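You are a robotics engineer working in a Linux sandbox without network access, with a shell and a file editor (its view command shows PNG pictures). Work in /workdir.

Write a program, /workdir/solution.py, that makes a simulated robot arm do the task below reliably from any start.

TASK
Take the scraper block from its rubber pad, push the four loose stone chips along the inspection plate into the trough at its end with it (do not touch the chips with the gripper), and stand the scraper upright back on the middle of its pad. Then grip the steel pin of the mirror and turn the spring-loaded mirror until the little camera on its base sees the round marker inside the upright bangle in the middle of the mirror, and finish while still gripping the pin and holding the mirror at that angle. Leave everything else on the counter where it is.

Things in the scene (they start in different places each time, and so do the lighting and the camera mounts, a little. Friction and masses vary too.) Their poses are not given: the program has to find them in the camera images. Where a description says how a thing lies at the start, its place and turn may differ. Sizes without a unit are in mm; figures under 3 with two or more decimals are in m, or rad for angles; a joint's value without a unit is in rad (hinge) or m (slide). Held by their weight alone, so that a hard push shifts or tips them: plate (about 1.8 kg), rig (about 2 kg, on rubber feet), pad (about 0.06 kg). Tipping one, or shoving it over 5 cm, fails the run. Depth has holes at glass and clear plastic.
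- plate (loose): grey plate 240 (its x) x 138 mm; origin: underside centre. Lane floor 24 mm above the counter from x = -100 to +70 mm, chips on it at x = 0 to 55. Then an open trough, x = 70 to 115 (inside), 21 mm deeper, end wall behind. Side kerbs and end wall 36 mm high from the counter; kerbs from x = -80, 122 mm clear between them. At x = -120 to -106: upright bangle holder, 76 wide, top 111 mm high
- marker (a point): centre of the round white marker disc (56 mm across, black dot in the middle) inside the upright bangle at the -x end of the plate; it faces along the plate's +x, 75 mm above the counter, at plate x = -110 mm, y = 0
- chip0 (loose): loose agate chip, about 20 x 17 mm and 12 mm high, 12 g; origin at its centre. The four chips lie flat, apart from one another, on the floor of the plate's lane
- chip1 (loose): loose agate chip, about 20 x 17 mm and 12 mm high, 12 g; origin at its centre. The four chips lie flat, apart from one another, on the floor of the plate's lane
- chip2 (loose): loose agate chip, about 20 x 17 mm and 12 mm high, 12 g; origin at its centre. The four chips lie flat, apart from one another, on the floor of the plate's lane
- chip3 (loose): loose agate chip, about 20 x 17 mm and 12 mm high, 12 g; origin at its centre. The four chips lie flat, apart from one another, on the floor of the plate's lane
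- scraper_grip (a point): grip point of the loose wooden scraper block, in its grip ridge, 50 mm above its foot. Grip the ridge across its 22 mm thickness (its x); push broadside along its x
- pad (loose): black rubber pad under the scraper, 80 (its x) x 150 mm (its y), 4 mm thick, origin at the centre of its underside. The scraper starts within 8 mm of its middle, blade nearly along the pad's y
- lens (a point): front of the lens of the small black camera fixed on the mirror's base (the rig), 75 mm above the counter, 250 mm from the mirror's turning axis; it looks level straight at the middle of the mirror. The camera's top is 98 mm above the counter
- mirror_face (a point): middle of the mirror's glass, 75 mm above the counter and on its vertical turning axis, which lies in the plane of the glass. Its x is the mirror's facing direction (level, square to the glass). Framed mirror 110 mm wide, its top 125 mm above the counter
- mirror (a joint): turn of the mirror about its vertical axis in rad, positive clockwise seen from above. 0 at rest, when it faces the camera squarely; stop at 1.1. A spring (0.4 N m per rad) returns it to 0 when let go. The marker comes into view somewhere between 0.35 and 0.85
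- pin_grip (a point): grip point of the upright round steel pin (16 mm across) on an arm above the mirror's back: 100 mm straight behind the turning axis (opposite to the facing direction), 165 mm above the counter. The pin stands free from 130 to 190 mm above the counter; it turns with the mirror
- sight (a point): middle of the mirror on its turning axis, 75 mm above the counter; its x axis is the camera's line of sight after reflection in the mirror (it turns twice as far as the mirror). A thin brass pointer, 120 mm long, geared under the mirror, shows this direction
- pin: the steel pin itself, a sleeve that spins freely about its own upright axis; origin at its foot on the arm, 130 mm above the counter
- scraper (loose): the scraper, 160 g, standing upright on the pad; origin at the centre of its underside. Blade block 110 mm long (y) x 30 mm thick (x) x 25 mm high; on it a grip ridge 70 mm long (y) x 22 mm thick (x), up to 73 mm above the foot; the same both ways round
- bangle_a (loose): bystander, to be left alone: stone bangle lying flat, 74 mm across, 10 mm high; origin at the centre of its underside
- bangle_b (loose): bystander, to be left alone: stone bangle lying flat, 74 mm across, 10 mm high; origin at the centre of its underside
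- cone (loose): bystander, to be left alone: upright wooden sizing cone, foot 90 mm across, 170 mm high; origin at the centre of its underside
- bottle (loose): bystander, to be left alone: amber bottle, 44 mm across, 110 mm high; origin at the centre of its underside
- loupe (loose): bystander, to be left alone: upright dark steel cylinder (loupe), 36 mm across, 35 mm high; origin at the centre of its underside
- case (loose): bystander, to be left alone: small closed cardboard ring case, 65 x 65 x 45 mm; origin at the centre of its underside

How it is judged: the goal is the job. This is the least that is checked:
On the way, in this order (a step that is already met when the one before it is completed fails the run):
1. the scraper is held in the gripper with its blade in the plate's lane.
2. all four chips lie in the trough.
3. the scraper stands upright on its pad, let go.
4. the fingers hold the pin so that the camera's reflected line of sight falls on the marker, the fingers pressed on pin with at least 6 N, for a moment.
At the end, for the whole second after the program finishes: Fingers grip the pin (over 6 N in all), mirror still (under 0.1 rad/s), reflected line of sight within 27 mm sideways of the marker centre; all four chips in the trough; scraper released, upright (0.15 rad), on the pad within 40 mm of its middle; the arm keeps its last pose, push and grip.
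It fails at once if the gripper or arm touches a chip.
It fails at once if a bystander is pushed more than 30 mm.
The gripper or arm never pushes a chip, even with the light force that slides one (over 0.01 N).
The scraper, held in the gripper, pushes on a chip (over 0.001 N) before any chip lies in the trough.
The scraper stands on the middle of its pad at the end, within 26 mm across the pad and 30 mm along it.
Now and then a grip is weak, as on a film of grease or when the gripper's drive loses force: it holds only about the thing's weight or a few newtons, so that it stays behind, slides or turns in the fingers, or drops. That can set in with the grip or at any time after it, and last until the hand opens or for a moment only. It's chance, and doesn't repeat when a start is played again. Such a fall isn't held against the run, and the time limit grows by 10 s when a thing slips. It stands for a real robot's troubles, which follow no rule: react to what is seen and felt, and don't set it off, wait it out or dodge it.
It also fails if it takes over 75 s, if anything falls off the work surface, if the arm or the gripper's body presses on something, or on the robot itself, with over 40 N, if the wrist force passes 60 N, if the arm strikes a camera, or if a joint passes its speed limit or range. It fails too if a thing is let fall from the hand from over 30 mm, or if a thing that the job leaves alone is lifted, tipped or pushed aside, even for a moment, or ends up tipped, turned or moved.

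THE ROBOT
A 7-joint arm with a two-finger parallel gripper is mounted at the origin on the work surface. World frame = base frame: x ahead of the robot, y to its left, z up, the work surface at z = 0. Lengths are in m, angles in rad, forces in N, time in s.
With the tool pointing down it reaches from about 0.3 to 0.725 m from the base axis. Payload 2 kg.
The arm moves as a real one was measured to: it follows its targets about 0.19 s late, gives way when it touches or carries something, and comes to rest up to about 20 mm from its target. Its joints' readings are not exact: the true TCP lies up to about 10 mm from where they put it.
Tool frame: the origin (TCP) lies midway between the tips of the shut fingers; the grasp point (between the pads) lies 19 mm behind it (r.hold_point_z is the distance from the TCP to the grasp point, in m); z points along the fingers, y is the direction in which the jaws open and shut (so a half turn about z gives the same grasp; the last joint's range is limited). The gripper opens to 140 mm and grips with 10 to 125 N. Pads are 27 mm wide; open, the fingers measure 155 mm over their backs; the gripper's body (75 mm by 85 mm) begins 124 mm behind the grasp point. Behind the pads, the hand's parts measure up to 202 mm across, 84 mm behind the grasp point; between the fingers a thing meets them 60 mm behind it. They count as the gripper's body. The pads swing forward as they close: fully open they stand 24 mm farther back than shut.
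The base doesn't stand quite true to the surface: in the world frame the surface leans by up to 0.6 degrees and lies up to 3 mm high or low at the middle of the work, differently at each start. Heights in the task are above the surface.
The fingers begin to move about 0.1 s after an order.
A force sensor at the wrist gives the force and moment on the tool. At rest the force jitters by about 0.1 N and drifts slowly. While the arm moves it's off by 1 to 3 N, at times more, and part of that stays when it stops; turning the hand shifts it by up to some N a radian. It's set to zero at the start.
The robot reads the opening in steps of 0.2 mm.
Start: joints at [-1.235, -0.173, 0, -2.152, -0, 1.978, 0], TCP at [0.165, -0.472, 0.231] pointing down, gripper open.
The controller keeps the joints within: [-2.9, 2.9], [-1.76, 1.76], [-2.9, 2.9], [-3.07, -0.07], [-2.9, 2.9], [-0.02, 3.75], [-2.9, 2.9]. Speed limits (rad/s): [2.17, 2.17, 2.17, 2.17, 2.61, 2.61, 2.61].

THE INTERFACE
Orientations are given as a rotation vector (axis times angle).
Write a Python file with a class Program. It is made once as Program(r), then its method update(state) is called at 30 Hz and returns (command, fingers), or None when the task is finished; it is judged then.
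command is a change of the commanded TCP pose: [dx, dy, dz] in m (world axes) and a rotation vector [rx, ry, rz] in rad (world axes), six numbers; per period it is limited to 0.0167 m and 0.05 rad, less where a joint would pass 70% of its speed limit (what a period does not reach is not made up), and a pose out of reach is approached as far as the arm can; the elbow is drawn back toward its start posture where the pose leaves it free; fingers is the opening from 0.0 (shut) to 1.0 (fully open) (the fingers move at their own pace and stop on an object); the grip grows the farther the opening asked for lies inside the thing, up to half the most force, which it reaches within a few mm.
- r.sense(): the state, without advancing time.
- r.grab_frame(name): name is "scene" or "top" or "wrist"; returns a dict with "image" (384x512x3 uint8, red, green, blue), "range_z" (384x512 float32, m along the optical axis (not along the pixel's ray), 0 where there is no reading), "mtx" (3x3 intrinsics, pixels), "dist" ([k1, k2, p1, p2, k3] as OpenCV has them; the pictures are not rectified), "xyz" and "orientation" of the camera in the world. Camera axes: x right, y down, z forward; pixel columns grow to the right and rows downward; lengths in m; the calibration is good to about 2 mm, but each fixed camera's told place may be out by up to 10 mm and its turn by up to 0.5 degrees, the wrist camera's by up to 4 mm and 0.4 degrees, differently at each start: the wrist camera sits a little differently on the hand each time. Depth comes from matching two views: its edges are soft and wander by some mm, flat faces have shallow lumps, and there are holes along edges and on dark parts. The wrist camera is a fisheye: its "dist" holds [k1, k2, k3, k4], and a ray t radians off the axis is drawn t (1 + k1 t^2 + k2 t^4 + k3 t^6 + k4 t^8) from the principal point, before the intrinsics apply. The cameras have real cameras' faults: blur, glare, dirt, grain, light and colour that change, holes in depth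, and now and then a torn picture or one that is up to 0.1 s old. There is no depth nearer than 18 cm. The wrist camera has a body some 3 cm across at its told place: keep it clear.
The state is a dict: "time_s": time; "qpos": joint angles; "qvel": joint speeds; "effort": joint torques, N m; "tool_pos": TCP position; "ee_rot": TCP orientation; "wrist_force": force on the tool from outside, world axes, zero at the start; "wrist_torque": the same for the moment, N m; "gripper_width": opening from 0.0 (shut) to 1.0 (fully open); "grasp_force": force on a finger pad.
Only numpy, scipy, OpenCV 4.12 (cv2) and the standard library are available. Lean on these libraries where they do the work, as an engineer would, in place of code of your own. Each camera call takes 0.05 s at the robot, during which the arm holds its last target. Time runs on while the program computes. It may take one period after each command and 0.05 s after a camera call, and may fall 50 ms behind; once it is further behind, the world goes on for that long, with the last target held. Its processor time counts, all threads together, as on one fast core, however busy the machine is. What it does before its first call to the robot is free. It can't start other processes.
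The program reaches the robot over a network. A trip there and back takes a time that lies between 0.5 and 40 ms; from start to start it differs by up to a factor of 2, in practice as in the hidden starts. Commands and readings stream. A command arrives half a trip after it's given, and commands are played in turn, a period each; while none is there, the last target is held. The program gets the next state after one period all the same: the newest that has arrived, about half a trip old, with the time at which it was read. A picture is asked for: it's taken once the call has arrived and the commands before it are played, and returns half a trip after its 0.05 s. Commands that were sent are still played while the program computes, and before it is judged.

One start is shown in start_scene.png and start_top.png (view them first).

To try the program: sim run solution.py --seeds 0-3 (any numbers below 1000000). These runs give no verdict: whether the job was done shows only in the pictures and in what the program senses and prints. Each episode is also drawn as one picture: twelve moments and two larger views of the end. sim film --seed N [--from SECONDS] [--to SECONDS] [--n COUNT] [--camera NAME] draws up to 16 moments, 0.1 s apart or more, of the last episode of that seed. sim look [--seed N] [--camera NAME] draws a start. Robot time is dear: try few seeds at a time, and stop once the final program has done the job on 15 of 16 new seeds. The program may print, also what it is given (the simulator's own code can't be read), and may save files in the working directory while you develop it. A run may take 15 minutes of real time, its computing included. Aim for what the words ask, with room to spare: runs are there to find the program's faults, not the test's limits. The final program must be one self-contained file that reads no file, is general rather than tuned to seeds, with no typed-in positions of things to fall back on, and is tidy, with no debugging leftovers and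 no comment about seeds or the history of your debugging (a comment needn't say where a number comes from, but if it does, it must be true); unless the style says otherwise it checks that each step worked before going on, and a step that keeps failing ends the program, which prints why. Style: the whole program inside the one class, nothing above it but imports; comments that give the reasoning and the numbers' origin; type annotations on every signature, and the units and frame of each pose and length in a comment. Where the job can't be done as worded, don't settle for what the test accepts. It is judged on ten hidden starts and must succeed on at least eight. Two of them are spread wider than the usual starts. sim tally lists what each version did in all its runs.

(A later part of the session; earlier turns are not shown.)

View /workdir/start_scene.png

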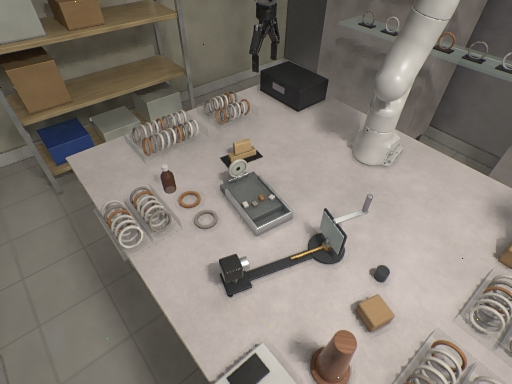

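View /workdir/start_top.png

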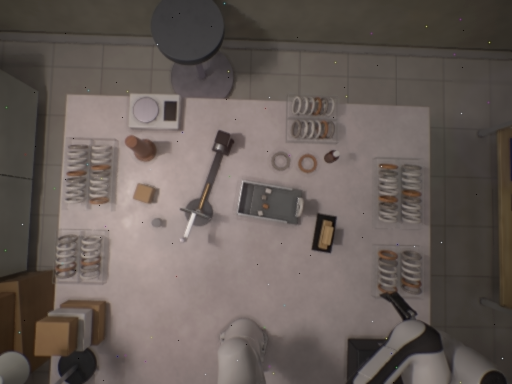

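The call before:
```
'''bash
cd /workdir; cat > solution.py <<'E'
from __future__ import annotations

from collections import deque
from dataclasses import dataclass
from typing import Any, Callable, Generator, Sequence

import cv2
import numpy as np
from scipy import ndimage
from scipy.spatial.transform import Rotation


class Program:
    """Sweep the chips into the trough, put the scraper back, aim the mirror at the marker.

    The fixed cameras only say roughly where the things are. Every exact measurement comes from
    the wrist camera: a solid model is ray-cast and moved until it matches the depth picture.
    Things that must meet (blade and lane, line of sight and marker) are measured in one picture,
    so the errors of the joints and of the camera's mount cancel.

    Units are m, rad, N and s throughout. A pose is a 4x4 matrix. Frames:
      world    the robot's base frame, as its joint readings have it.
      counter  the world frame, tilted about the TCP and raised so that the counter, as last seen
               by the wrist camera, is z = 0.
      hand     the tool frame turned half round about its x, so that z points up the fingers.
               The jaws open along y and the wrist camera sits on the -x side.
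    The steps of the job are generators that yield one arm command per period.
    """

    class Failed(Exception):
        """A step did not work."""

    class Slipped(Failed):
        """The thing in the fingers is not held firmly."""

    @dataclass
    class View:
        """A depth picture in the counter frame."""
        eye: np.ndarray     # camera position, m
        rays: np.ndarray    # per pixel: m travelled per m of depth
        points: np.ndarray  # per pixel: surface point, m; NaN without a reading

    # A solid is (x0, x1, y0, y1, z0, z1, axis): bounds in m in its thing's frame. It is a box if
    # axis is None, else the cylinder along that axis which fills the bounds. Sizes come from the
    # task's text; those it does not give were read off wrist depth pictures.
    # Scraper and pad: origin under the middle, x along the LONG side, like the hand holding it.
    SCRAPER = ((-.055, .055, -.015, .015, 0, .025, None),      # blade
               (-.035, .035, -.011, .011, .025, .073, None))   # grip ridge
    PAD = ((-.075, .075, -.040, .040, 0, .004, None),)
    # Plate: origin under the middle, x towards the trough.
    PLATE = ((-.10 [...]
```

View /workdir/m.png

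View /workdir/m2.png

```text
0 2.78 [ 0.514  -0.12    1.3963] [ 0.434  -0.308  -3.7525] [ 0.554   0.196  -0.3491] [0.68  0.428] [-0.199   0.0461  1.1345]
    -0.009786973448510143 [np.float64(0.07331980338322332), np.float64(-0.06720850582140536)]
1 2.77 [0.474  0.032  1.7453] [ 0.542  -0.3     0.1745] [ 0.482   0.292  -0.4363] [0.552 0.368] [-0.3388 -0.0093 -1.5708]
    -0.010674783727725762 [np.float64(0.0694164447323659), np.float64(-0.07072186579419747)]
2 2.76 [ 0.482  -0.104   1.3963] [ 0.498  -0.312  -3.3161] [ 0.538   0.208  -0.5236] [0.612 0.427] [-0.2021 -0.0519 -4.7124]
    -0.010007198790870357 [np.float64(0.07258442035337317), np.float64(-0.0669573354986598)]
3 2.73 [ 0.458  -0.124   1.5708] [ 0.574  -0.316   0.0873] [ 0.49    0.176  -0.5236] [0.563 0.411] [-0.192  -0.116  -1.4835]
    -0.012534144647394574 [np.float64(0.0722602397667939), np.float64(-0.06830615380147907)]
4 2.69 [ 0.466  -0.092   1.3963] [ 0.626  -0.248   0.0873] [ 0.462   0.192  -0.5236] [0.543 0.393] [-0.1258 -0.1847 -1.309 ]
    -0.013171351646695157 [np.float64(0.07227350020651999), np.float64(-0.06808698039656094)]
5 2.71 [ 0.534  -0.084   1.4835] [ 0.402  -0.292  -3.4034] [ 0.498   0.188  -0.6109] [0.445 0.382] [-0.2187  0.1134  1.3963]
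    -0.015362884720478285 [np.float64(0.07279101578939355), np.float64(-0.06680665024081671)]
6 2.69 [ 0.494  -0.112   1.4835] [ 0.558  -0.336   0.4363] [ 0.554   0.188  -0.4363] [0.651 0.415] [-0.2176 -0.0833 -1.0472]
    -0.012229308162558237 [np.float64(0.07341016657873717), np.float64(-0.06687275730934605)]
7 2.77 [ 0.498  -0.068   1.4835] [ 0.478  -0.376  -3.4907] [ 0.498   0.224  -0.3491] [0.623 0.402] [-0.3086 -0.0069 -4.9742]
    -0.012216610468317027 [np.float64(0.07100312451584606), np.float64(-0.06891839262169364)]
0 0.021 plate [0.4848 0.0089 1.7448] [ 0.      0.     -0.0015] 0.86 0.05 0.01 scraper [ 0.555  -0.3276  0.2185] [-0.      0.      0.0003] 0.86 0.02 0.0 [ 0.5589 -0.3248  0.2313]
0 0.01 plate [0.4851 0.0089 1.7468] [-0.      0.     -0.0013] 0.85 0.05 0.01 scraper [ 0.5548 -0.3276  0.2176] [-0.      0.     -0.0053] 0.86 0.02 0.0 [ 0.56   -0.3255  0.2157]
1 0.009 plate [0.4844 0.0089 1.7494] [ 0.0001 -0.      0.0018] 0.87 0.05 0.01 scraper [ 0.5553 -0.327   0.2297] [ 0.    -0.     0.002] 0.88 0.02 0.0 [ 0.5584 -0.3246  0.236 ]
1 0.009 plate [0.4844 0.0093 1.7545] [-0.      0.     -0.0006] 0.88 0.05 0.01 scraper [ 0.5553 -0.3271  0.2299] [ 0.     -0.     -0.0011] 0.94 0.02 0.0 [ 0.5583 -0.3247  0.2291]
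2 0.01 plate [0.4878 0.0087 1.7503] [0.0001 0.     0.0006] 0.89 0.05 0.02
2 0.009 plate [0.4878 0.0088 1.7535] [0.0001 0.     0.001 ] 0.88 0.05 0.02
3 0.01 plate [0.4884 0.0084 1.7522] [-0.0001  0.0001  0.0011] 0.86 0.05 0.02
3 0.009 plate [0.4883 0.0083 1.7532] [-0.0001  0.0001  0.0006] 0.86 0.05 0.02
4 0.01 plate [0.4884 0.0073 1.7405] [-0.     -0.0001  0.0001] 0.88 0.05 0.01
4 0.009 plate [0.4884 0.0075 1.7404] [-0.0001 -0.     -0.0005] 0.88 0.05 0.01
5 0.01 the plate is not where the fixed cameras put it rig [ 0.4998  0.2733 -0.4778] [ 0.      0.     -0.0002] 0.86 0.15 0.01
5 0.009 the plate is not where the fixed cameras put it rig [ 0.4997  0.2731 -0.4784] [-0.     -0.0001 -0.0012] 0.86 0.15 0.01
6 0.01 plate [0.4892 0.012  1.7386] [ 0.     -0.     -0.0003] 0.89 0.05 0.01 rig [ 0.4996  0.2769 -0.476 ] [ 0.0001  0.0001 -0.0007] 0.88 0.15 0.02
6 0.01 plate [0.4893 0.0118 1.7388] [-0.     -0.     -0.0004] 0.88 0.05 0.01 rig [ 0.4997  0.2765 -0.475 ] [ 0.0001  0.0001 -0.0007] 0.87 0.15 0.02
7 0.01 plate [0.4854 0.0122 1.7407] [-0.  0. -0.] 0.9 0.05 0.02 rig [ 0.4961  0.2771 -0.4746] [-0.     -0.      0.0002] 0.92 0.15 0.02
7 0.009 plate [0.4854 0.0121 1.7398] [-0.      0.      0.0001] 0.9 0.05 0.01 rig [ 0.4962  0.277  -0.4747] [-0.      0.      0.0005] 0.92 0.15 0.02
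```

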